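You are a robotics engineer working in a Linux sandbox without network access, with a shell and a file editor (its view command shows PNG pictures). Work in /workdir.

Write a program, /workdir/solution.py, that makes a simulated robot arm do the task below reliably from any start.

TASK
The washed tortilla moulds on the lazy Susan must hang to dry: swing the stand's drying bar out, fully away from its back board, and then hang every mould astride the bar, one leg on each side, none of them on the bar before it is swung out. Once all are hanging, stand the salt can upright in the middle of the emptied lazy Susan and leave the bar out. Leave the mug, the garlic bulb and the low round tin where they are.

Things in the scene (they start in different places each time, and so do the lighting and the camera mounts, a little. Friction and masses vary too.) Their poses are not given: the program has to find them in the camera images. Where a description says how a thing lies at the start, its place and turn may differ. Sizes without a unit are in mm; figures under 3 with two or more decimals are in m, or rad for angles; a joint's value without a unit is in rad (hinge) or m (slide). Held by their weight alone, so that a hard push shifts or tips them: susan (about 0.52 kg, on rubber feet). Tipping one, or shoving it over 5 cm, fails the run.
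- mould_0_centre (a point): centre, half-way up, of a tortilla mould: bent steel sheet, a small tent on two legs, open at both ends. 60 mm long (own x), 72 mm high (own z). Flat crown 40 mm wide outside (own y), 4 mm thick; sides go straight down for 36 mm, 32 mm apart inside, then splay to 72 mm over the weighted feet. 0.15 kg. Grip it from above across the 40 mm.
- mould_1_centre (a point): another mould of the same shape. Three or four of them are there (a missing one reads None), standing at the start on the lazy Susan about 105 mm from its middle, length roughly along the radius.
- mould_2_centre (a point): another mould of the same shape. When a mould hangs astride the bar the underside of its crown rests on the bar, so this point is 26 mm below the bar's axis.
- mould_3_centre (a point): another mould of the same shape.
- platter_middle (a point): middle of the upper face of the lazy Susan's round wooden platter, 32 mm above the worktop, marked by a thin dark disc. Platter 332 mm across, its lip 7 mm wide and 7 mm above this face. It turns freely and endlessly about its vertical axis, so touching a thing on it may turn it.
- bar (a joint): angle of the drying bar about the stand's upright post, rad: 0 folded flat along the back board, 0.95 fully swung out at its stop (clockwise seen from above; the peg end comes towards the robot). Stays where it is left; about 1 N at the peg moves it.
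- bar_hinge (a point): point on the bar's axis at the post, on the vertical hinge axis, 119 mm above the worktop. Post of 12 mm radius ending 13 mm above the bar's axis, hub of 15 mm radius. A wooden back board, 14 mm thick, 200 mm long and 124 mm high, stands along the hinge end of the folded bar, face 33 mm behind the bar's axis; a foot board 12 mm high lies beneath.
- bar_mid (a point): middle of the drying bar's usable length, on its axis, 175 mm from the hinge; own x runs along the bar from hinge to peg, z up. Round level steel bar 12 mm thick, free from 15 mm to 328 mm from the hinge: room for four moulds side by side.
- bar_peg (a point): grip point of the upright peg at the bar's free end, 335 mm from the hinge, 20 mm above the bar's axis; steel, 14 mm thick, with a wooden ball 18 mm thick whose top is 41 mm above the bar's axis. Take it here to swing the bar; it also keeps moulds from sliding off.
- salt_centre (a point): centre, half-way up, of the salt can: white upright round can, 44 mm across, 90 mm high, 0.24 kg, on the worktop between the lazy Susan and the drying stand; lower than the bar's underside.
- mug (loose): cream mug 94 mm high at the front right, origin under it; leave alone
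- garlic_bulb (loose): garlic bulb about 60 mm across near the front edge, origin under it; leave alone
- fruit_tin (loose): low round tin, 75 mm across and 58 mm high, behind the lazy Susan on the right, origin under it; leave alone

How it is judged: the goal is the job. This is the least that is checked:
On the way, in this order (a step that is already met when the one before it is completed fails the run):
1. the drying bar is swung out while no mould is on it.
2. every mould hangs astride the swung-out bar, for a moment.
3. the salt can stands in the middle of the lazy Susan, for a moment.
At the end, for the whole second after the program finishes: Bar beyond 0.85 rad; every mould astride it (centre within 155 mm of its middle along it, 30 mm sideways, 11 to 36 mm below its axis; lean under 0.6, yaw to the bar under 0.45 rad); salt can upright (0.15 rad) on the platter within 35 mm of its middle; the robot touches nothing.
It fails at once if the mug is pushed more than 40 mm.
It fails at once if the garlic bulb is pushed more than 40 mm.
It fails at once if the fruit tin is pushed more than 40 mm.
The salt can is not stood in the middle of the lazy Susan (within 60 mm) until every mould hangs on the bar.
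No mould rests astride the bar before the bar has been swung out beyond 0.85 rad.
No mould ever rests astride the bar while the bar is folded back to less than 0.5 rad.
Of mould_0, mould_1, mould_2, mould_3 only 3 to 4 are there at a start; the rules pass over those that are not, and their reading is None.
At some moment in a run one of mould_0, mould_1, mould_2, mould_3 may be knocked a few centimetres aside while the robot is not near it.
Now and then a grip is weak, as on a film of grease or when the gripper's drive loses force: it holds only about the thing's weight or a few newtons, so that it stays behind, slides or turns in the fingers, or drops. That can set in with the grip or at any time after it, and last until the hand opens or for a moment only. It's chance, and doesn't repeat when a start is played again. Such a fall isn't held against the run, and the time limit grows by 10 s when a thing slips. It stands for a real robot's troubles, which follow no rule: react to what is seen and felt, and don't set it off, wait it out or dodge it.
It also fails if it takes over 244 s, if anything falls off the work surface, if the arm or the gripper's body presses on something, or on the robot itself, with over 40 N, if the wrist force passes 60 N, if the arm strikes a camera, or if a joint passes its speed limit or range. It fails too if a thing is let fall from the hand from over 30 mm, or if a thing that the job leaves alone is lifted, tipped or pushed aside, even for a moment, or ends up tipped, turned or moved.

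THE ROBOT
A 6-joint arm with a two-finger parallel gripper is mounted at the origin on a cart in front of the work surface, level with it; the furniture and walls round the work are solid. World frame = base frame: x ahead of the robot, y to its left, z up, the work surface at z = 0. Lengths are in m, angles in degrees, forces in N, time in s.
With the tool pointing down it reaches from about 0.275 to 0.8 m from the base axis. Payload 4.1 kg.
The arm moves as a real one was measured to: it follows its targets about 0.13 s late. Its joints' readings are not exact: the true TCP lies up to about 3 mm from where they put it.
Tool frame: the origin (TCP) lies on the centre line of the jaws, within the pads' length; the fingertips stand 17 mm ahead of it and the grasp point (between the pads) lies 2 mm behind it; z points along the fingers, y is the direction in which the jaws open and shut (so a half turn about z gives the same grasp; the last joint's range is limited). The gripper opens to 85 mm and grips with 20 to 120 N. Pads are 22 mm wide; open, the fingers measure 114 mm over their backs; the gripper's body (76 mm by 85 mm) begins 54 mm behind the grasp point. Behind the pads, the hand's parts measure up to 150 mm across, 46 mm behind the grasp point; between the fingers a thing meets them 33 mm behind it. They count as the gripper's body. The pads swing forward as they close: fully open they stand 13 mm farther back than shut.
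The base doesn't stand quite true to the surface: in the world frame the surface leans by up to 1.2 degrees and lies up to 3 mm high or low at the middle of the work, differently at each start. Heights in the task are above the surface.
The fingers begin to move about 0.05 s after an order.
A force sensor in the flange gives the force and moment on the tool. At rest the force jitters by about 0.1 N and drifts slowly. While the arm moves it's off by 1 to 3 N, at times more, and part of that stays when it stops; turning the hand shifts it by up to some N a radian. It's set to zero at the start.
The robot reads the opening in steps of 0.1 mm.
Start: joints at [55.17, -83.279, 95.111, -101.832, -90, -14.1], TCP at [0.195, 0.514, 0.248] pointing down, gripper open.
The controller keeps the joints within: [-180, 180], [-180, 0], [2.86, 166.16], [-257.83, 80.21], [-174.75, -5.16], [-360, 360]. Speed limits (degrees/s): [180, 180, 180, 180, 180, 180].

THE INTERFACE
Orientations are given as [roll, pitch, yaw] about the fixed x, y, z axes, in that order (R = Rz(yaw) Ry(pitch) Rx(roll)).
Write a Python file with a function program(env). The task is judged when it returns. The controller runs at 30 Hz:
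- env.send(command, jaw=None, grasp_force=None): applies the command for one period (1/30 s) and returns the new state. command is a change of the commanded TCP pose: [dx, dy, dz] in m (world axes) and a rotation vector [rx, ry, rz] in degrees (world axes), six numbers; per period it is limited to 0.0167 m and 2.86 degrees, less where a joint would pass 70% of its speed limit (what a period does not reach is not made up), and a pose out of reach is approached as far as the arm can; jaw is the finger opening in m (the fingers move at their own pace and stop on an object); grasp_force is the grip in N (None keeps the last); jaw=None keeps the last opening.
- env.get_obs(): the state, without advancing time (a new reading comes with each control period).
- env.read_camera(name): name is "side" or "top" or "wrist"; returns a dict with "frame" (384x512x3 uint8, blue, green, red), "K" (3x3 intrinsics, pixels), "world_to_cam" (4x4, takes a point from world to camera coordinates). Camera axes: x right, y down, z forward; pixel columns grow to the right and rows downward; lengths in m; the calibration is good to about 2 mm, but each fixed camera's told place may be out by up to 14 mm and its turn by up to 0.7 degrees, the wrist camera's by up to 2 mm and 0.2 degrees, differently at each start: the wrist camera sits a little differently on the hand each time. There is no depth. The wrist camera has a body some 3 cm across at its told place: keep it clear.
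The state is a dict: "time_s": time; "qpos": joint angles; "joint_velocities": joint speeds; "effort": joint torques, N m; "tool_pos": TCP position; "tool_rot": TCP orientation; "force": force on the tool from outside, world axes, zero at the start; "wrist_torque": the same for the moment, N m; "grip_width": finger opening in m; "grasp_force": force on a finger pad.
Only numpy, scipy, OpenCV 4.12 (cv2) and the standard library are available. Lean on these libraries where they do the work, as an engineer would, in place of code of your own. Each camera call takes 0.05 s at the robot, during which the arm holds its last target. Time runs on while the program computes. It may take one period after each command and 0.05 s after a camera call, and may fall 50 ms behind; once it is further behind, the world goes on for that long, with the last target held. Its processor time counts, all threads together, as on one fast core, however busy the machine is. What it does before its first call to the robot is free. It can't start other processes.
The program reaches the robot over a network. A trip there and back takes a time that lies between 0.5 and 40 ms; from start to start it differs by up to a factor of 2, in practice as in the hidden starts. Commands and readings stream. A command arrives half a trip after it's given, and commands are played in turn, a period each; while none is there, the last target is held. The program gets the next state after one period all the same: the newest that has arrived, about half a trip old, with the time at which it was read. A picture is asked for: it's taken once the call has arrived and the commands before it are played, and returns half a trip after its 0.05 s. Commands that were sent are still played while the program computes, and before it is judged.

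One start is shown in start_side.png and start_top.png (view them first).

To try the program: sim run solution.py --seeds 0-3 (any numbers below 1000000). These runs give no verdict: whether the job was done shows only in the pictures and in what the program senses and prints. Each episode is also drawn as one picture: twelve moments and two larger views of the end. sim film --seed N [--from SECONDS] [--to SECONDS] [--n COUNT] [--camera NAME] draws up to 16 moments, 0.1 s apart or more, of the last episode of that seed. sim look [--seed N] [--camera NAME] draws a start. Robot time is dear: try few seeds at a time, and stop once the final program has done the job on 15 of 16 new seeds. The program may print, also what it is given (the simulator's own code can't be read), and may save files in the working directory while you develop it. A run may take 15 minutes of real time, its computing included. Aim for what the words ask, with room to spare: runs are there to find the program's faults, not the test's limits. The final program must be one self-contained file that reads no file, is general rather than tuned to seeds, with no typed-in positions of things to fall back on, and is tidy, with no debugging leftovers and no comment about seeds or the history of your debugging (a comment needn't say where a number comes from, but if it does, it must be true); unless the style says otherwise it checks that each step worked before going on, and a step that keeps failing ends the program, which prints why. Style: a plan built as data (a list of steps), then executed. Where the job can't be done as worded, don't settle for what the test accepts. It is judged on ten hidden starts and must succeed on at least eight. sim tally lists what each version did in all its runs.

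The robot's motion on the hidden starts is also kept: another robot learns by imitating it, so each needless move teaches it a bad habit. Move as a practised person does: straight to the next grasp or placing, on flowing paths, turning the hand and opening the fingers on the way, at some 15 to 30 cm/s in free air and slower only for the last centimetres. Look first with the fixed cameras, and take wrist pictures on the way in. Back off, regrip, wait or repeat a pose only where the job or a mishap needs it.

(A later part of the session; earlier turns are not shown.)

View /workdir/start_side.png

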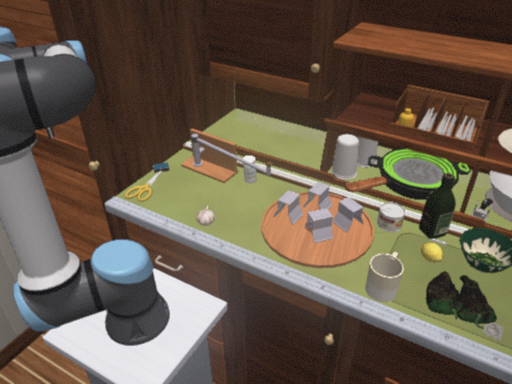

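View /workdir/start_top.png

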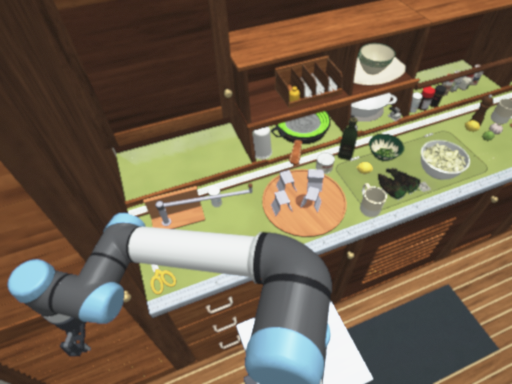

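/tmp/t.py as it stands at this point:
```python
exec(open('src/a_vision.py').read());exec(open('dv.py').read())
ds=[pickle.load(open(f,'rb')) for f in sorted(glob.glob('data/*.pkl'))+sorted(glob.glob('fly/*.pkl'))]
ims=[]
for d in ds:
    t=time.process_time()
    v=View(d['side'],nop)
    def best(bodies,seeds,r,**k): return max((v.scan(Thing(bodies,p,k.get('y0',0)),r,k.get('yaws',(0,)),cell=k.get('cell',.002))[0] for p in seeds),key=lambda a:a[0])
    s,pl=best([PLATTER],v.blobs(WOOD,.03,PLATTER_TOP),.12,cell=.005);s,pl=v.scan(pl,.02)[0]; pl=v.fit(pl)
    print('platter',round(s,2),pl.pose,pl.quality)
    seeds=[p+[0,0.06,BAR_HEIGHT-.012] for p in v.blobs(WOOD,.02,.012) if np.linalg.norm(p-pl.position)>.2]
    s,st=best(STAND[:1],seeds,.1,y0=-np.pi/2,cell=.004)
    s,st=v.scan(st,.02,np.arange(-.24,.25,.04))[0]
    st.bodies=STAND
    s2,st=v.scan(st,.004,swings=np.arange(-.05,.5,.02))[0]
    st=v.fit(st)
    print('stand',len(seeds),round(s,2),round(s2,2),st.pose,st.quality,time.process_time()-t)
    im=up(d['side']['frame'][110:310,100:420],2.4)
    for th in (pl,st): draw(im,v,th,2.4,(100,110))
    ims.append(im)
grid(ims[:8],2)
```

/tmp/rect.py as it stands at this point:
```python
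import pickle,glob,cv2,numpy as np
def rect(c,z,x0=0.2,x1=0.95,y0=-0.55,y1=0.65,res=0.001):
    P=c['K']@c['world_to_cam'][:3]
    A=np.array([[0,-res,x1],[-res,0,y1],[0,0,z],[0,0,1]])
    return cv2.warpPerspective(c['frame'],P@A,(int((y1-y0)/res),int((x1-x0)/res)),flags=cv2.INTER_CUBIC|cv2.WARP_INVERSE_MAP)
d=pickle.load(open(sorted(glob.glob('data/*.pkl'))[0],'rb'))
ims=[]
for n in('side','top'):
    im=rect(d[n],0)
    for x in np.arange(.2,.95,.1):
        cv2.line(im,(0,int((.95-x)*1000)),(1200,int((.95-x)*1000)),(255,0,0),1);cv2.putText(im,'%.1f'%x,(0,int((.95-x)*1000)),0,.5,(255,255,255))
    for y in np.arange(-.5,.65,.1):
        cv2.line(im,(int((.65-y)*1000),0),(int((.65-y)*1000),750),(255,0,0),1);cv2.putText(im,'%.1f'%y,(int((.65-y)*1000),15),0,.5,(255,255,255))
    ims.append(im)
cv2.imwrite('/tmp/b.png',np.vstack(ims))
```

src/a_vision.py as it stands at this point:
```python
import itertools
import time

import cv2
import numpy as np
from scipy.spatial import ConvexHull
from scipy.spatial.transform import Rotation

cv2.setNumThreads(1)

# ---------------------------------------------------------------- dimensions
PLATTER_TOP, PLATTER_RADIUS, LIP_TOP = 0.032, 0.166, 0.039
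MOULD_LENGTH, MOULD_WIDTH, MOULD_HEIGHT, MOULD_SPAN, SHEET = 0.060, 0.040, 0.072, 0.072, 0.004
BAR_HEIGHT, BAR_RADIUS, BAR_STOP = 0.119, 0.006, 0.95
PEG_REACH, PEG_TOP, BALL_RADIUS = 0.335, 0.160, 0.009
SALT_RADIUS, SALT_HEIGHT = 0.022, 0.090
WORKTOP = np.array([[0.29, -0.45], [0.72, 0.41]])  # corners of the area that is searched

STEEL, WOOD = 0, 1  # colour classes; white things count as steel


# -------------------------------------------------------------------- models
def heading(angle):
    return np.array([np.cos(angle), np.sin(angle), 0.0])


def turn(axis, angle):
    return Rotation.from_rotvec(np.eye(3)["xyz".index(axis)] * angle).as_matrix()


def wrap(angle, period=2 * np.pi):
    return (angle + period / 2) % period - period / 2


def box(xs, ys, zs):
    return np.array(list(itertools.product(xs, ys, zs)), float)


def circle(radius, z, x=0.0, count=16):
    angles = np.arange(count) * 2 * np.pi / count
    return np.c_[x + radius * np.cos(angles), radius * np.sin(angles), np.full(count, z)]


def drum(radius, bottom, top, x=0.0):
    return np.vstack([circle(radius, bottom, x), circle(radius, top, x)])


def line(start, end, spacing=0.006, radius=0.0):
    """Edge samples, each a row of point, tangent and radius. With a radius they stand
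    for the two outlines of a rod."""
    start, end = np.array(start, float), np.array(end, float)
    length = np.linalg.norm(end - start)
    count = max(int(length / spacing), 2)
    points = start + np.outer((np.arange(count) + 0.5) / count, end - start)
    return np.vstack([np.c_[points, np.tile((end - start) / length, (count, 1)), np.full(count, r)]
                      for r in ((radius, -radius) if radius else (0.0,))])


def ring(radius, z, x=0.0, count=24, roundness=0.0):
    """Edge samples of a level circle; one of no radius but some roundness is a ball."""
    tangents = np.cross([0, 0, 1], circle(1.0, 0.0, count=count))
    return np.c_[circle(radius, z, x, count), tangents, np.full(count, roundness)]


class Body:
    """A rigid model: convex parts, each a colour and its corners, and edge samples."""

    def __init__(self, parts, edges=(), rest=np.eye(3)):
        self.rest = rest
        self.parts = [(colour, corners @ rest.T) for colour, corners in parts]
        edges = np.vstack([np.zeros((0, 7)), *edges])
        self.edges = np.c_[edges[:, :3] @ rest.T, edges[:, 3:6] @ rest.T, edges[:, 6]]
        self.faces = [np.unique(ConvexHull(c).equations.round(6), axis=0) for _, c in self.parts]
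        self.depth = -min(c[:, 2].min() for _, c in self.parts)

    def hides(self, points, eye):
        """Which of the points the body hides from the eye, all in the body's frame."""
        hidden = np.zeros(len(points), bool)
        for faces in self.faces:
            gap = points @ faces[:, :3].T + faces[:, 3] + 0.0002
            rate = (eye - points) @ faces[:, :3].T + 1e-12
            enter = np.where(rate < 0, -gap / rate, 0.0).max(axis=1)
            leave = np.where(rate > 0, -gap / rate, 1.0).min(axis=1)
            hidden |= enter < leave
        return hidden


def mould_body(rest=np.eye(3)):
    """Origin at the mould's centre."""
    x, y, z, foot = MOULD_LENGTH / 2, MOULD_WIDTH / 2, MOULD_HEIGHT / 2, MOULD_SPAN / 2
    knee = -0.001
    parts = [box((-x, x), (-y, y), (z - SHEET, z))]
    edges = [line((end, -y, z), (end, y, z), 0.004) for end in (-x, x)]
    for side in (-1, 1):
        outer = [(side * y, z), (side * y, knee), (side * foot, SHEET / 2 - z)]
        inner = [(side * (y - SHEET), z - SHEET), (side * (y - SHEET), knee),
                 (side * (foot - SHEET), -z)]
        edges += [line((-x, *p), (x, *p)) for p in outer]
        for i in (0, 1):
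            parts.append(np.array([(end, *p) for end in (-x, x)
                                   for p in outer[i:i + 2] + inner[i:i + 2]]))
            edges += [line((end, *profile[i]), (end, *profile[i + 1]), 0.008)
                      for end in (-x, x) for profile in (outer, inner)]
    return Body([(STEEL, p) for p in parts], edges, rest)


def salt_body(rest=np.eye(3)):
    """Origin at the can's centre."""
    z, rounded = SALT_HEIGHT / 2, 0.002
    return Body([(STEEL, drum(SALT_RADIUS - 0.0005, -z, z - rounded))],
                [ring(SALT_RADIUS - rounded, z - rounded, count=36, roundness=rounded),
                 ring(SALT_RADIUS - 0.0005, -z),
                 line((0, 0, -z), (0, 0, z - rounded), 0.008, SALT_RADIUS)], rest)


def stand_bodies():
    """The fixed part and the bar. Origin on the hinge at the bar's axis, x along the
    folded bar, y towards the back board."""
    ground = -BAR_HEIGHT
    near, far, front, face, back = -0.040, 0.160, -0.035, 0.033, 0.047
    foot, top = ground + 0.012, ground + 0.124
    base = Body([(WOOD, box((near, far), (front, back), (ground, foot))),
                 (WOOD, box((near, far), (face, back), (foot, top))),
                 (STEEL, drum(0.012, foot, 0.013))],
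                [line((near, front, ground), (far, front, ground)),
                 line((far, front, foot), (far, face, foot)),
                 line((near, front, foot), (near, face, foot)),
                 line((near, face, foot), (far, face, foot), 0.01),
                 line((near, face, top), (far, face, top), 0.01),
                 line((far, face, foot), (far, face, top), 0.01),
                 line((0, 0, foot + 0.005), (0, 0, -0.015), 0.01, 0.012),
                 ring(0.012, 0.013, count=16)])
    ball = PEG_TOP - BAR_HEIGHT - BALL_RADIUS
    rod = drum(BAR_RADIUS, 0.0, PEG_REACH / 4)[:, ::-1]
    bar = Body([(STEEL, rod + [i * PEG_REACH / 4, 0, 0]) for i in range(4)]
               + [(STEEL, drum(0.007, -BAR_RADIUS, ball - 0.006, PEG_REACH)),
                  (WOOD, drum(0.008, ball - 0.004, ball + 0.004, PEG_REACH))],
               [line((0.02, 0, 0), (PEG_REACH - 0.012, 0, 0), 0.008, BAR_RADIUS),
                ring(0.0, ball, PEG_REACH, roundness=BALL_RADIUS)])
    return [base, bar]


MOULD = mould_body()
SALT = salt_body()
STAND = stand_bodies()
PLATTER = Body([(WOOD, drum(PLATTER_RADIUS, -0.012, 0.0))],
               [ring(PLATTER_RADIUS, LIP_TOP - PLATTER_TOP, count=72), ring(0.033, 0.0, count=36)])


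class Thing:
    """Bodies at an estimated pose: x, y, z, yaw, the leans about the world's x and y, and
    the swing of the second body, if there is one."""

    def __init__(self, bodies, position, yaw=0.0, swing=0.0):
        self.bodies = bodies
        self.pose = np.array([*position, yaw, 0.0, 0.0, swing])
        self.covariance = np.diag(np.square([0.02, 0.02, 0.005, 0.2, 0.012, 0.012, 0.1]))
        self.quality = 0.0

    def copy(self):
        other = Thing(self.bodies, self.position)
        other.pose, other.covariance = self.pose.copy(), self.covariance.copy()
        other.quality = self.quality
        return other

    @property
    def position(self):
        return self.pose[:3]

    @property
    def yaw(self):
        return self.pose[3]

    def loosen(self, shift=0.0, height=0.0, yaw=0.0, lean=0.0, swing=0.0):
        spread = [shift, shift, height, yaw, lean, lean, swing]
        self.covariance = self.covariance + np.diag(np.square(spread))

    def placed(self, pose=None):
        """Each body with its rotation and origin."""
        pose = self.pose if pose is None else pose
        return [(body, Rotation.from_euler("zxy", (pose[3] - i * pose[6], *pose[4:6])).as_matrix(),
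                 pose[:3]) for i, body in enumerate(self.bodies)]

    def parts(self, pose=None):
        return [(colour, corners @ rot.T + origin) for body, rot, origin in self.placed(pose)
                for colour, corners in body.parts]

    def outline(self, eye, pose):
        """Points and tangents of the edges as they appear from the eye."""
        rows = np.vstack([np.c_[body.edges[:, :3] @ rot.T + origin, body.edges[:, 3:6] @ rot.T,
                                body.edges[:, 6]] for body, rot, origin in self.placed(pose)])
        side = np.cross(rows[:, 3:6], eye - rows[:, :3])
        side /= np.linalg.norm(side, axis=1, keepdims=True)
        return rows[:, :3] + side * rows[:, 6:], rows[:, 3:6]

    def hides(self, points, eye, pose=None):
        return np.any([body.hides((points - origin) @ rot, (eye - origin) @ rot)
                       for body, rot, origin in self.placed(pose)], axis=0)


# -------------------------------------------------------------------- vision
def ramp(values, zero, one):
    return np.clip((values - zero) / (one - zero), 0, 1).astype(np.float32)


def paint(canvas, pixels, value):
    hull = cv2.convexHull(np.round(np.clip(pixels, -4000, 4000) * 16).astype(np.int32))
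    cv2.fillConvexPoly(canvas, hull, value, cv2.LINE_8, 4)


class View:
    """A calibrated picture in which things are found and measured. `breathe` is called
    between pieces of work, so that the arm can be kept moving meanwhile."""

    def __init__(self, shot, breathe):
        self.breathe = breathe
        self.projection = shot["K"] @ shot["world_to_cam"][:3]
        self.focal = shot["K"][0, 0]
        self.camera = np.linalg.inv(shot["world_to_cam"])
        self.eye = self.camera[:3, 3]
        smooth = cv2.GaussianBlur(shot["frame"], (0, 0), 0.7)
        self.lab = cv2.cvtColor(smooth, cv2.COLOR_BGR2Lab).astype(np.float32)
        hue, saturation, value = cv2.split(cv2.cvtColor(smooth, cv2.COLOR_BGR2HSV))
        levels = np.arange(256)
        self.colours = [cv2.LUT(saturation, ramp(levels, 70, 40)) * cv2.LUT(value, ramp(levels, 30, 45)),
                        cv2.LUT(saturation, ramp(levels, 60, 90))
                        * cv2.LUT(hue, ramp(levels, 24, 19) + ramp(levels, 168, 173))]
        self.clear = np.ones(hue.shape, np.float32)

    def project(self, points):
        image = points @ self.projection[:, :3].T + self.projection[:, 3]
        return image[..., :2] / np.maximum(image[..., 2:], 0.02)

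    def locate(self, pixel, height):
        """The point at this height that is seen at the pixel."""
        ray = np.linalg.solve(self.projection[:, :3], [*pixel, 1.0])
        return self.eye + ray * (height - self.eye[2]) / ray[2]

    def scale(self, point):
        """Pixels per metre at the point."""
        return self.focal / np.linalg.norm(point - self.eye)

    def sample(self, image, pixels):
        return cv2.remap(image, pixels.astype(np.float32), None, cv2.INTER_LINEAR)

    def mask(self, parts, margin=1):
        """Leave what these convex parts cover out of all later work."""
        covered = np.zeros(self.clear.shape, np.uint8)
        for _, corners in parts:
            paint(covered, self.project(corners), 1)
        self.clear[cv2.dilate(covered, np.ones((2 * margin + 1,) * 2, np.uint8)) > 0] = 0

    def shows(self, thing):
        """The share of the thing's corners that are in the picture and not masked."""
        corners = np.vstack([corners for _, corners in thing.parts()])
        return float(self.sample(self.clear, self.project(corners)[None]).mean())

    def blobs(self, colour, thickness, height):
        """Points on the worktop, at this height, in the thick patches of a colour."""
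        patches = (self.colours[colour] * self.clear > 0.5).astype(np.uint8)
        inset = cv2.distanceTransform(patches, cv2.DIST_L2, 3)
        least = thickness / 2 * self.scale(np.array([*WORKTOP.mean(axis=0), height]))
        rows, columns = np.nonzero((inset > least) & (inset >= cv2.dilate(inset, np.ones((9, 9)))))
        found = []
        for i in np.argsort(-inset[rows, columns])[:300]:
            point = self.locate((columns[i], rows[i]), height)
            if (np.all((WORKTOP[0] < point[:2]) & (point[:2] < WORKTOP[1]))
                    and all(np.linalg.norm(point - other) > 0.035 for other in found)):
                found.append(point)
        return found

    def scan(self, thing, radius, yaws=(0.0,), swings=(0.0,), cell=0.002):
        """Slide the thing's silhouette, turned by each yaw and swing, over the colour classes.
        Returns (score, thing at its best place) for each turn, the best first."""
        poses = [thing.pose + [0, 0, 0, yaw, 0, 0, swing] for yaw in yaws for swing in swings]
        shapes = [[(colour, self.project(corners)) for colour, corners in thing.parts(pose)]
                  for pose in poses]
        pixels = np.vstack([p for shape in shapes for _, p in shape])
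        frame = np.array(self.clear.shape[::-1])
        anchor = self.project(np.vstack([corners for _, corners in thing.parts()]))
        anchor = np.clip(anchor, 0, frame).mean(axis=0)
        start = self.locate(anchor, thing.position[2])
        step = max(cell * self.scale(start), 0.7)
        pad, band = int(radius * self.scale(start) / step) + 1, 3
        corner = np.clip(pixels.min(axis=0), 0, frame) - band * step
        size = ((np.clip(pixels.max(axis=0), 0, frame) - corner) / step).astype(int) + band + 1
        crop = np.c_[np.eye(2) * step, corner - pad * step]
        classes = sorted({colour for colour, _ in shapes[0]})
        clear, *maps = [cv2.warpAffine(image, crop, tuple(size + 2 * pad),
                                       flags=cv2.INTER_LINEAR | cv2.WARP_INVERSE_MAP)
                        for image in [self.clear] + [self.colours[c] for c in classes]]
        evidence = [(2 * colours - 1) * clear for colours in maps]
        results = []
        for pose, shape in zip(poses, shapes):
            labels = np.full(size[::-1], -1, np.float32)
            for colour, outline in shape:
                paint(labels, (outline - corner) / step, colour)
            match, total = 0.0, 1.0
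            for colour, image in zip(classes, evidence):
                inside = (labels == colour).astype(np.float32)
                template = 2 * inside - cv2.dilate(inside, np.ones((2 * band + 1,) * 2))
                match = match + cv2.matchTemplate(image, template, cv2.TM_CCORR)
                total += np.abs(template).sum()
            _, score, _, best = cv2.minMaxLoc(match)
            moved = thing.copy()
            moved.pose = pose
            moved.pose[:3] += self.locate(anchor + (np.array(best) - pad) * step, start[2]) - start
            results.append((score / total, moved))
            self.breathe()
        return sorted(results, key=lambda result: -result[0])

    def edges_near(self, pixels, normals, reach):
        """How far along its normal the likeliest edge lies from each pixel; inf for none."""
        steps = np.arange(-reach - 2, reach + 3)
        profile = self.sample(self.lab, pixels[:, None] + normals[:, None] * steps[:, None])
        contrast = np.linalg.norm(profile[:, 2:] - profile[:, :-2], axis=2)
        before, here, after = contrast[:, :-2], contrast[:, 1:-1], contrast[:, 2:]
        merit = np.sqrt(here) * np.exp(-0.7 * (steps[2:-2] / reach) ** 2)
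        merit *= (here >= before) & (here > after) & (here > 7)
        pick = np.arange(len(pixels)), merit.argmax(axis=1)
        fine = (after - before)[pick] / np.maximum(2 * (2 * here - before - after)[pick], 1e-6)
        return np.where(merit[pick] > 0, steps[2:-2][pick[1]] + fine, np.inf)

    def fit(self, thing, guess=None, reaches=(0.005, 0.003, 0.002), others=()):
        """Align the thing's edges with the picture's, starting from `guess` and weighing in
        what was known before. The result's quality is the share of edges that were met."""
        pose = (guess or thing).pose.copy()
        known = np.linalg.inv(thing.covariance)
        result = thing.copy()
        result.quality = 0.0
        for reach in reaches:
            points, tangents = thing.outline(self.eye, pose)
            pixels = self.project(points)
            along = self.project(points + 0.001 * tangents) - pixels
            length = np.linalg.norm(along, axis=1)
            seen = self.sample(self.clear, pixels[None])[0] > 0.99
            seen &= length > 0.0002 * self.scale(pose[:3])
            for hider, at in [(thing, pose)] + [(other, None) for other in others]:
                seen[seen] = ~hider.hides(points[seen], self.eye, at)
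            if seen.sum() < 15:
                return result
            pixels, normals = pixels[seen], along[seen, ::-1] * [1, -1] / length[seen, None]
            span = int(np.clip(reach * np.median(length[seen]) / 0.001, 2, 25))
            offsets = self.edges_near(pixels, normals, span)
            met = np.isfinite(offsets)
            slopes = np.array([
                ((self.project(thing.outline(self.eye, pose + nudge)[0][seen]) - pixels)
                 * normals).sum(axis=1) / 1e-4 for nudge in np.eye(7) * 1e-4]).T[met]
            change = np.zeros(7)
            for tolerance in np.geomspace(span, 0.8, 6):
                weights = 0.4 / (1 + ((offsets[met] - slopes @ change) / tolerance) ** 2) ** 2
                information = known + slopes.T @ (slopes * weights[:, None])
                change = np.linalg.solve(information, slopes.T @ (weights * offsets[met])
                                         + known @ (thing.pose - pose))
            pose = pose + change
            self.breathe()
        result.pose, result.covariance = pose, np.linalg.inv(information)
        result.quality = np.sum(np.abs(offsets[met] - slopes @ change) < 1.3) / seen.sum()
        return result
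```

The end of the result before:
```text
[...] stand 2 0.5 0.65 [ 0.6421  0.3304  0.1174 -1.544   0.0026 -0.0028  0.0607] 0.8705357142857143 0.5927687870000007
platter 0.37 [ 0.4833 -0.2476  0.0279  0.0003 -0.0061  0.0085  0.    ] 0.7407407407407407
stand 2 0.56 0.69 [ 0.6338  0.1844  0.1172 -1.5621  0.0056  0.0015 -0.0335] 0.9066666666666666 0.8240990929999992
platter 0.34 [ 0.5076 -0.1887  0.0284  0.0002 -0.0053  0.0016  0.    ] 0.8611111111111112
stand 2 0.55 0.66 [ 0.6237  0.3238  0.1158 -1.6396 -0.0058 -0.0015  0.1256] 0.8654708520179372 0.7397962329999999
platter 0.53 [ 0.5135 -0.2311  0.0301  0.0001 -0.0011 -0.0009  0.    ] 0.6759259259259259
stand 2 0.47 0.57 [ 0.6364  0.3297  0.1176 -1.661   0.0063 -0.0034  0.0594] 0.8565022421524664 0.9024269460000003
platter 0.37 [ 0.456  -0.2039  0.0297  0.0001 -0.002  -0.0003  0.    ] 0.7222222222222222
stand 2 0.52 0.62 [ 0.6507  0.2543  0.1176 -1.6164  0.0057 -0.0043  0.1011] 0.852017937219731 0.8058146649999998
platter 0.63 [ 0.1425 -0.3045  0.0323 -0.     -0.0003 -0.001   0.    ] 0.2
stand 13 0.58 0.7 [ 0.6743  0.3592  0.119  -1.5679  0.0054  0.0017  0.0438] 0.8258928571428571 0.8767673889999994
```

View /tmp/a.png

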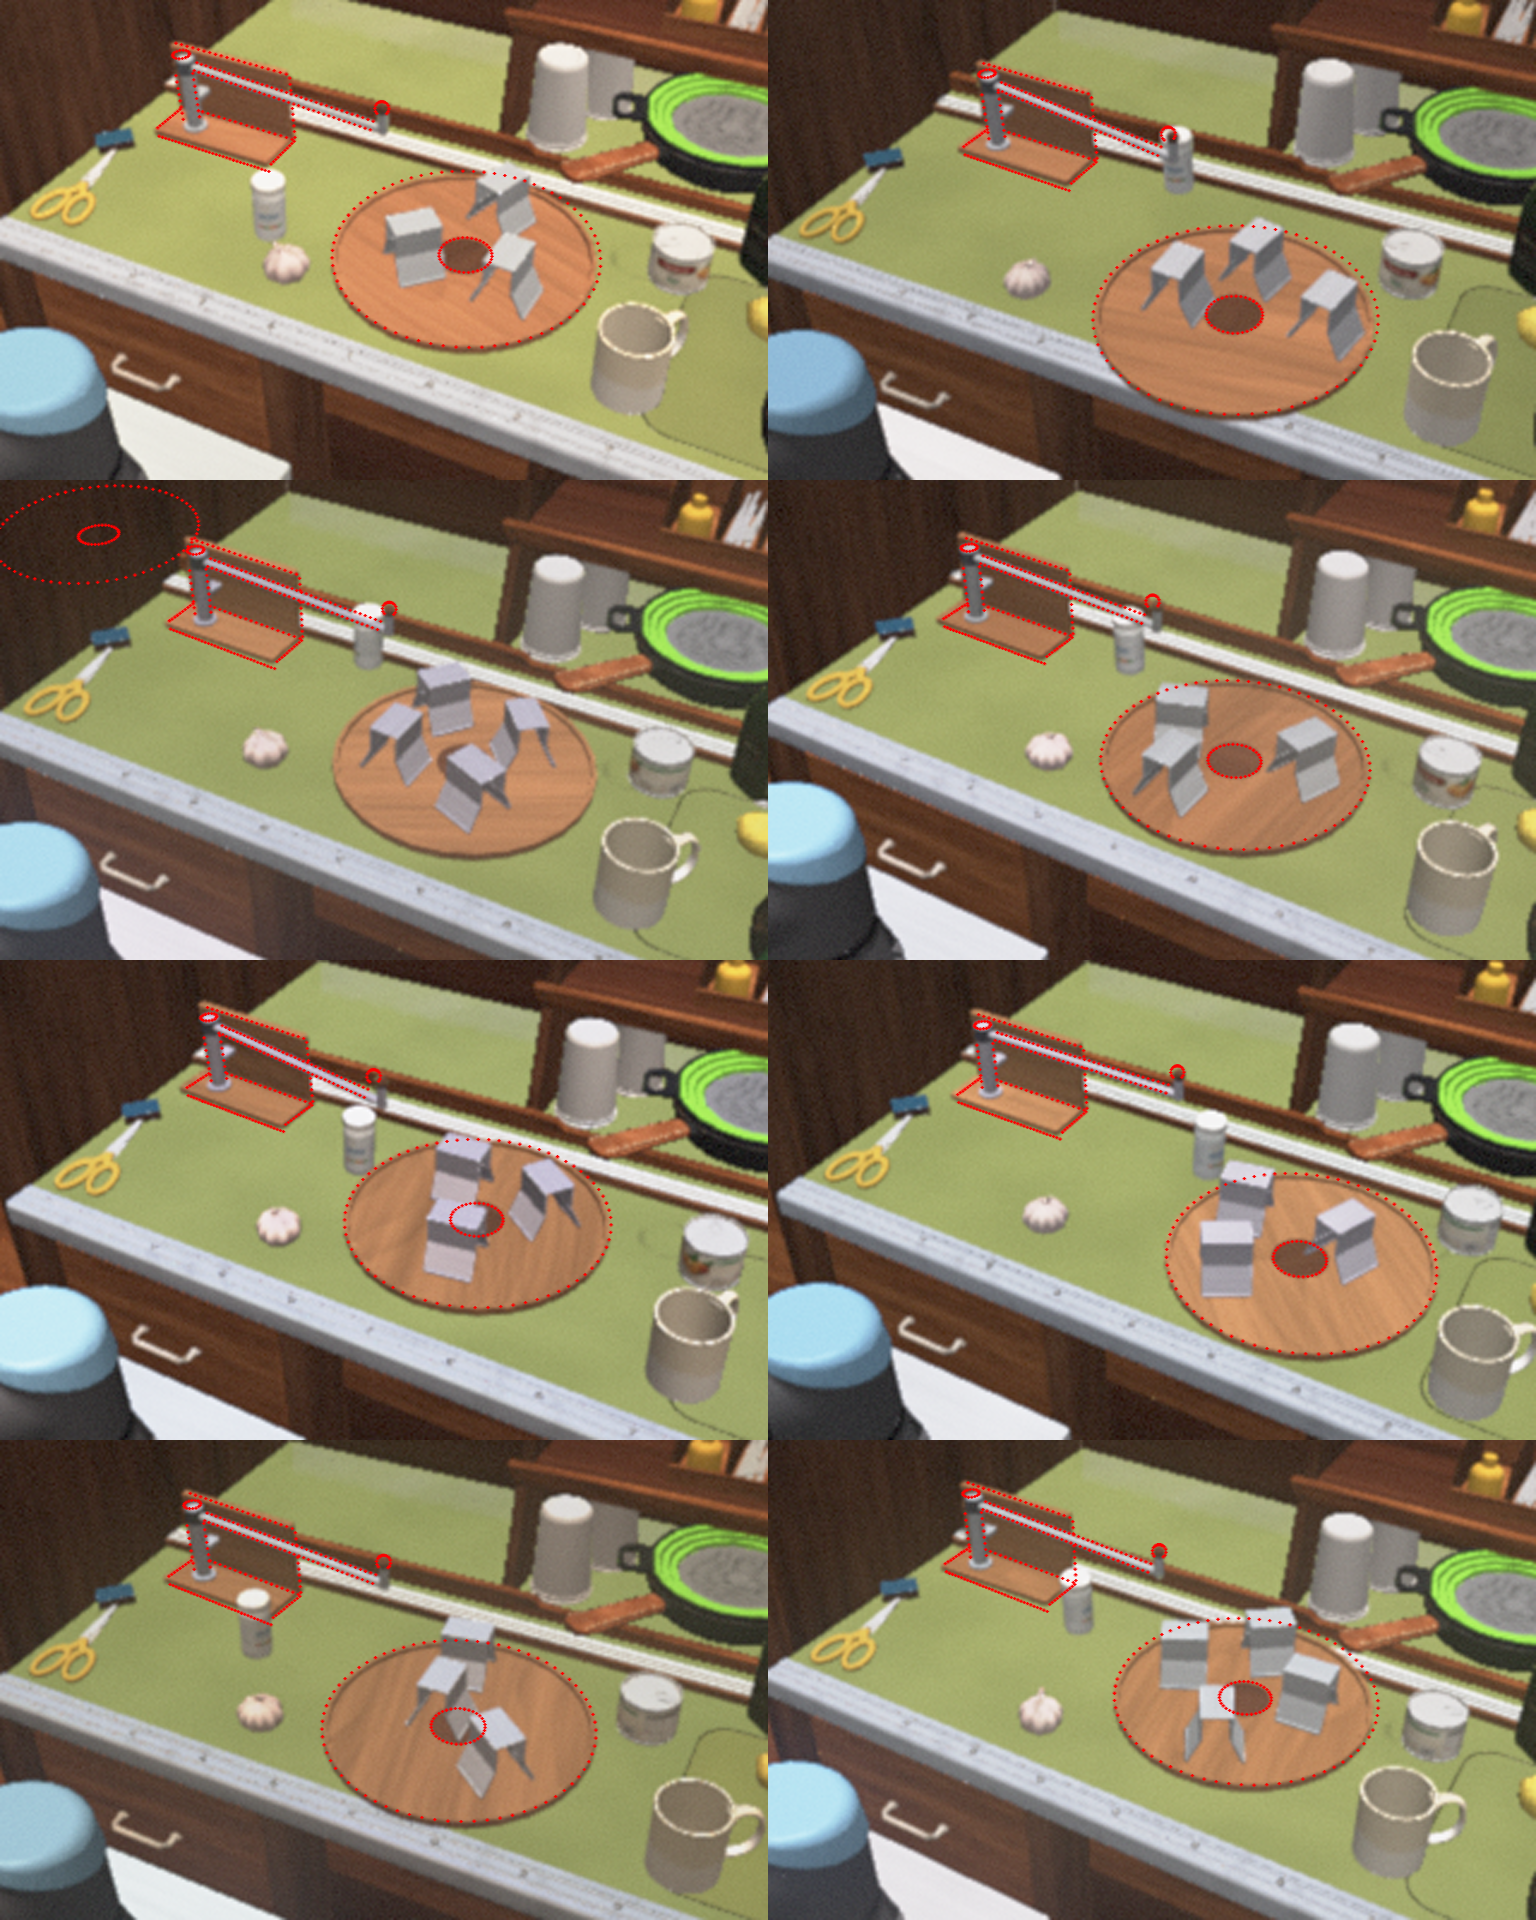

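```bash
cd /workdir; cat > /tmp/t.py <<'E'
exec(open('src/a_vision.py').read());exec(open('dv.py').read())
ds=[pickle.load(open(f,'rb')) for f in sorted(glob.glob('fly/*.pkl'))]
ims=[];rs=[]
for d,p in zip(ds,([0.6507,0.2543,0.1176,-1.6164,.1],[0.6743,0.3592,0.119,-1.5679,.04])):
    st=Thing(STAND,p[:3],p[3],p[4])
    for s in d['shots'][1:5]:
        v=View(s,nop);v.clear[262:]=0
        t=time.perf_counter()
        sc,g=v.scan(st,.04)[0];sc,g=v.scan(g,.01,(-.03,0,.03),(-.02,0,.02))[0]
        t1=time.perf_counter()
        st.loosen(.0007,.0007,.002,.002)
        st=v.fit(st,g);print(round(sc,2),st.pose,st.quality,np.sqrt(np.diag(st.covariance)),t1-t,time.perf_counter()-t1)
        im=s['frame'].copy();draw(im,v,st);ims.append(im)
    if not rs:
      for s,z in ((d['shots'][1],.012),(d['shots'][1],0),(d['shots'][1],.124),(d['side'],.012)):
        v=View(s,nop);_,R,o=st.placed()[0]
        A=np.array([[.0004,0,-.06],[0,-.0004,.07],[0,0,z-.119],[0,0,1]]);T=np.eye(4);T[:3,:3]=R;T[:3,3]=o
        r=cv2.warpPerspective(s['frame'],v.projection@T@A,(650,350),flags=cv2.INTER_CUBIC|cv2.WARP_INVERSE_MAP)
        for x in range(0,650,25):
            for y in range(0,350,25): cv2.circle(r,(x,y),1,(255,255,0) if x!=150 and y!=175 else (0,0,255),-1)
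        rs.append(r)
grid(ims,4);grid(rs,2,'/tmp/b.png')
E
OPENBLAS_NUM_THREADS=1 python3 /tmp/t.py
```

View /tmp/a.png

View /tmp/b.png

```text
0.64 [ 0.6455  0.2552  0.111  -1.592  -0.0003 -0.0224  0.1204] 0.8079470198675497 [0.0011 0.0005 0.0022 0.0046 0.0068 0.0058 0.0042] 0.20611192600017603 0.018825055999968754
0.65 [ 0.6449  0.2558  0.1114 -1.5926 -0.0018 -0.0245  0.1197] 0.8222222222222222 [0.0009 0.0004 0.0018 0.0035 0.0055 0.0048 0.0032] 0.18797114299991335 0.011944264000021576
0.69 [ 0.6433  0.256   0.1122 -1.5932 -0.0022 -0.026   0.1191] 0.7904761904761904 [0.0007 0.0008 0.0018 0.0034 0.0058 0.0045 0.0029] 0.14137294500005737 0.015511626000034084
0.5 [ 0.6422  0.2561  0.1131 -1.5949 -0.0034 -0.0282  0.1183] 0.65 [0.0007 0.0011 0.0019 0.0033 0.0059 0.0048 0.0028] 0.13375333899989528 0.015053093999995326
0.7 [ 0.6433  0.3577  0.1156 -1.5482  0.0022 -0.0071  0.0527] 0.7272727272727273 [0.0016 0.0185 0.0035 0.0109 0.0116 0.0092 0.0091] 0.13475908099985645 0.011188210999989678
0.7 [ 0.643   0.3542  0.1156 -1.5466  0.0024 -0.0097  0.0536] 0.7894736842105263 [0.0014 0.0022 0.0033 0.0077 0.0114 0.0083 0.0051] 0.13621752900007777 0.010393234000048324
0.72 [ 0.642   0.3541  0.1169 -1.5478  0.0022 -0.0132  0.0527] 0.5466666666666666 [0.0011 0.0018 0.0028 0.0068 0.011  0.0076 0.0048] 0.12091634299986254 0.014174452000133897
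0.86 [ 0.6415  0.3548  0.1173 -1.5507 -0.0007 -0.0148  0.0517] 0.525 [0.0012 0.0011 0.0028 0.0054 0.0093 0.0073 0.0044] 0.08332382800017513 0.011257121999960873
```

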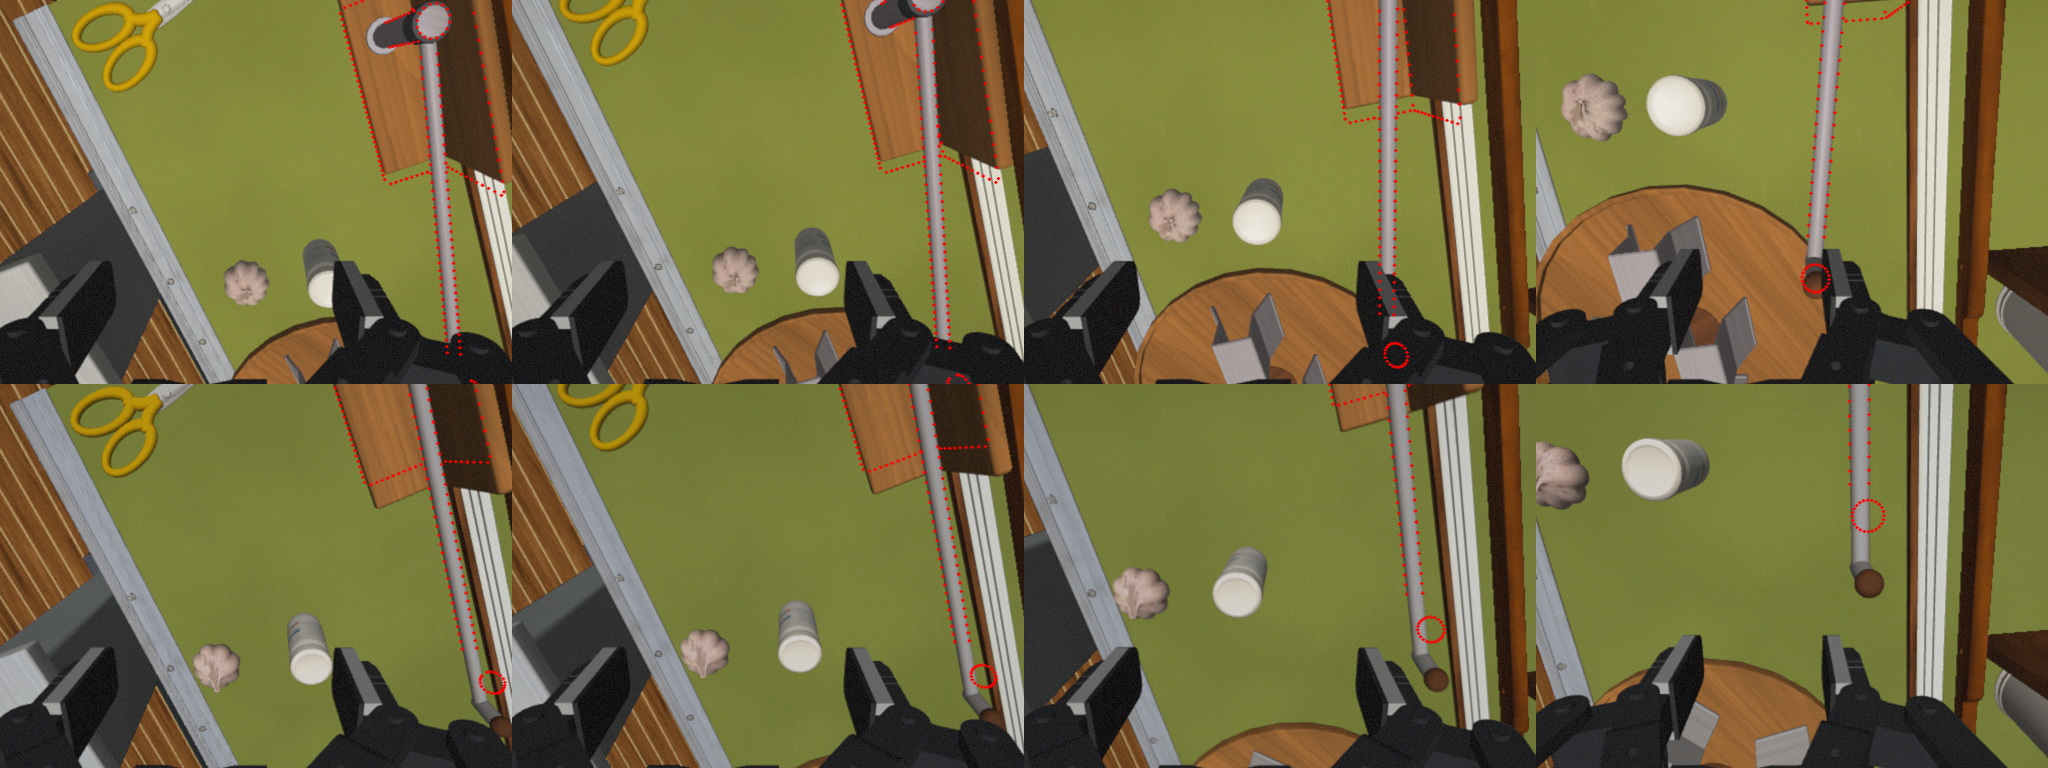

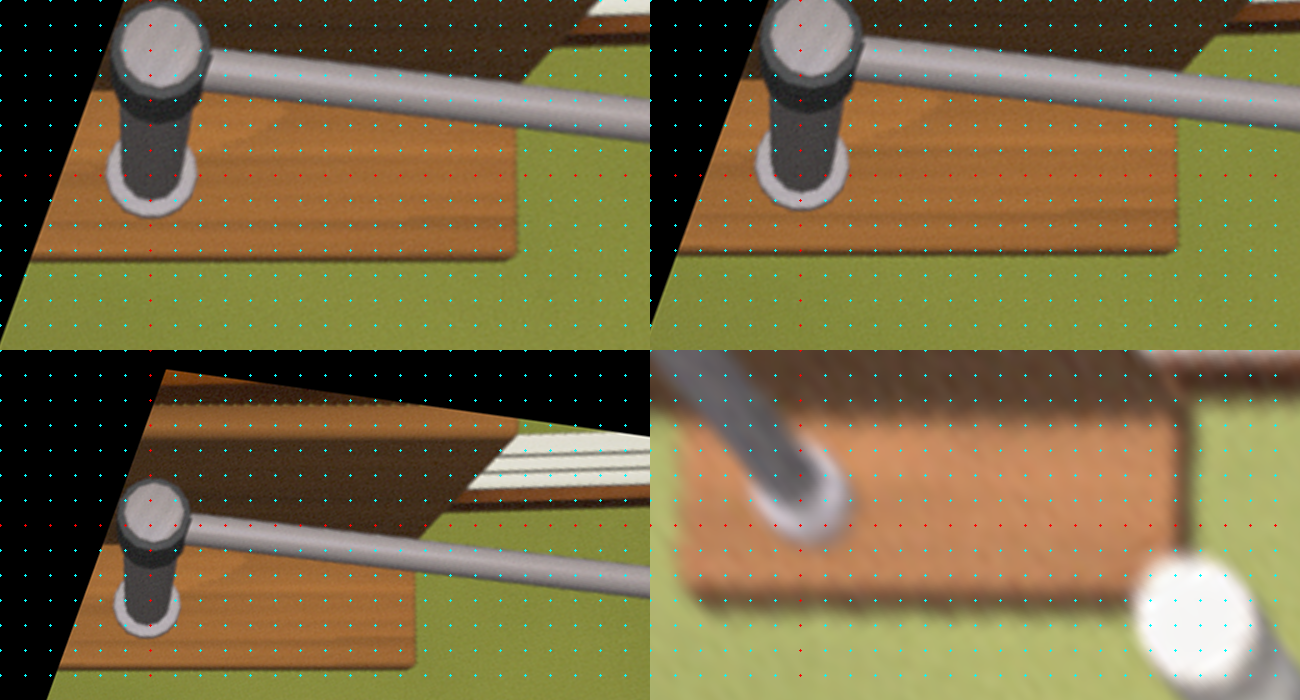

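```bash
cd /workdir; python3 - <<'E'
s=open('src/a_vision.py').read()
s=s.replace("-0.040, 0.160, -0.035, 0.033, 0.047","-0.050, 0.150, -0.033, 0.033, 0.047")
s=s.replace("""        corner = np.clip(pixels.min(axis=0), 0, frame) - band * step
        size = ((np.clip(pixels.max(axis=0), 0, frame) - corner) / step).astype(int) + band + 1
""","""        pixels = np.clip(pixels, -pad * step, frame + pad * step)
        corner = pixels.min(axis=0) - band * step
        size = ((pixels.max(axis=0) - corner) / step).astype(int) + band + 1
""")
s=s.replace("""                template = 2 * inside - cv2.dilate(inside, np.ones((2 * band + 1,) * 2))""","""                template = 2 * inside - cv2.dilate(inside, np.ones((2 * band + 1,) * 2, np.uint8))""")
s+='''

def hand_parts(opening):
    """Boxes round the fingers and the gripper's body, in the tool frame."""
    half, tip = opening / 2, 0.018 - 0.013 * (opening / 0.085) ** 2
    parts = [box((-0.038, 0.038), (-0.043, 0.043), (-0.12, -0.056))]
    for side in (-1, 1):
        parts.append(box((-0.012, 0.012), (side * half, side * (half + 0.009)), (tip - 0.04, tip)))
        parts.append(np.vstack([
            box((-0.009, 0.009), (side * half, side * (half + 0.016)), (tip - 0.018,)),
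            box((-0.015, 0.015), (side * half, side * (half + 0.016)), (tip - 0.04,))]))
        parts.append(np.vstack([
            box((-0.02, 0.02), (side * (half - 0.003), side * (half + 0.035)), (tip - 0.042,)),
            box((-0.02, 0.02), (side * 0.005, side * (half + 0.035)), (-0.065,))]))
    return parts
'''
open('src/a_vision.py','w').write(s)
E
cat > /tmp/t.py <<'E'
exec(open('src/a_vision.py').read());exec(open('dv.py').read())
ds=[pickle.load(open(f,'rb')) for f in sorted(glob.glob('fly/*.pkl'))]
d0=pickle.load(open(sorted(glob.glob('data/*.pkl'))[0],'rb'))
T=np.eye(4);T[:3,:3]=Rotation.from_euler('xyz',d0['obs']['tool_rot'],degrees=True).as_matrix();T[:3,3]=d0['obs']['tool_pos']
CT=d0['wrist']['world_to_cam']@T; print(np.linalg.inv(CT))
def W(s):
    v=View(s,nop);T=v.camera@CT
    v.mask([(0,c@T[:3,:3].T+T[:3,3]) for c in hand_parts(s['obs']['grip_width'])[1:]],2);return v
ims=[]
for d,p in zip(ds,([0.6507,0.2543,0.1176,-1.6164,.1],[0.6743,0.3592,0.119,-1.5679,.04])):
    st=Thing(STAND,p[:3],p[3],p[4]);r=.06
    for s in d['shots'][0:5]+d['shots'][9:10]:
        t0=time.perf_counter();v=W(s)
        t=time.perf_counter()
        if s is not d['shots'][9]:
          sc,g=v.scan(st,r,cell=.003)[0];sc,g=v.scan(g,.015,cell=.003)[0];r=.02
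          t1=time.perf_counter()
          st.loosen(.0007,.0007,.002,.002)
          st=v.fit(st,g,(.008,.005,.003,.002));print(round(sc,2),st.pose,round(st.quality,2),np.sqrt(np.diag(st.covariance)),np.array([t-t0,t1-t,time.perf_counter()-t1]))
        im=s['frame'].copy();im[v.clear==0]+=np.uint8([70,0,0]);draw(im,v,st);ims.append(im)
grid(ims,4)
E
OPENBLAS_NUM_THREADS=1 python3 /tmp/t.py
```

View /tmp/a.png

```text
[[ 0.0001 -0.9532 -0.3022  0.0767]
 [ 1.      0.0002 -0.0001  0.0142]
 [ 0.0002 -0.3022  0.9532 -0.1251]
 [ 0.      0.      0.      1.    ]]
0.5 [ 0.6493  0.2544  0.1104 -1.5891  0.0107 -0.001   0.1   ] 0.86 [0.0021 0.0009 0.0036 0.0073 0.0105 0.0121 0.1   ] [0.1496 0.0381 0.0215]
0.63 [ 0.6439  0.2546  0.1145 -1.5885  0.0125 -0.0153  0.1187] 0.85 [0.001  0.0004 0.002  0.0039 0.0064 0.0049 0.0035] [0.0494 0.0332 0.0243]
0.59 [ 0.6432  0.2548  0.115  -1.5885  0.0121 -0.0156  0.1185] 0.84 [0.0008 0.0005 0.0018 0.0034 0.0061 0.0045 0.0028] [0.0076 0.0306 0.0231]
0.54 [ 0.6418  0.255   0.1162 -1.5892  0.0119 -0.0179  0.1179] 0.81 [0.0007 0.0007 0.0016 0.0034 0.0063 0.0038 0.0025] [0.0086 0.0253 0.0243]
0.41 [ 0.6409  0.2552  0.1167 -1.5917  0.01   -0.0187  0.1175] 0.72 [0.0007 0.001  0.0017 0.0031 0.0061 0.0041 0.0025] [0.0063 0.0219 0.0236]
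0.63 [ 0.6442  0.3212  0.1193 -1.533  -0.0021  0.0009  0.04  ] 1.0 [0.0027 0.0023 0.0048 0.0108 0.012  0.012  0.1   ] [0.0085 0.033  0.0217]
0.56 [ 0.6383  0.3224  0.122  -1.5303 -0.0051 -0.0202  0.0548] 0.82 [0.0013 0.0012 0.0027 0.0067 0.0087 0.0068 0.005 ] [0.0077 0.0323 0.0228]
0.58 [ 0.6383  0.322   0.121  -1.5308 -0.0065 -0.02    0.0559] 0.76 [0.0011 0.001  0.0023 0.0055 0.0075 0.0063 0.0039] [0.0082 0.0297 0.0248]
0.5 [ 0.6384  0.3207  0.1188 -1.5331 -0.0056 -0.016   0.0595] 0.8 [0.0009 0.0008 0.0019 0.0051 0.007  0.0054 0.0034] [0.0063 0.0257 0.0225]
0.72 [ 0.6379  0.3207  0.1192 -1.536  -0.0067 -0.0169  0.059 ] 0.62 [0.0009 0.0008 0.0018 0.0045 0.0068 0.0054 0.0033] [0.0072 0.0216 0.0204]
```

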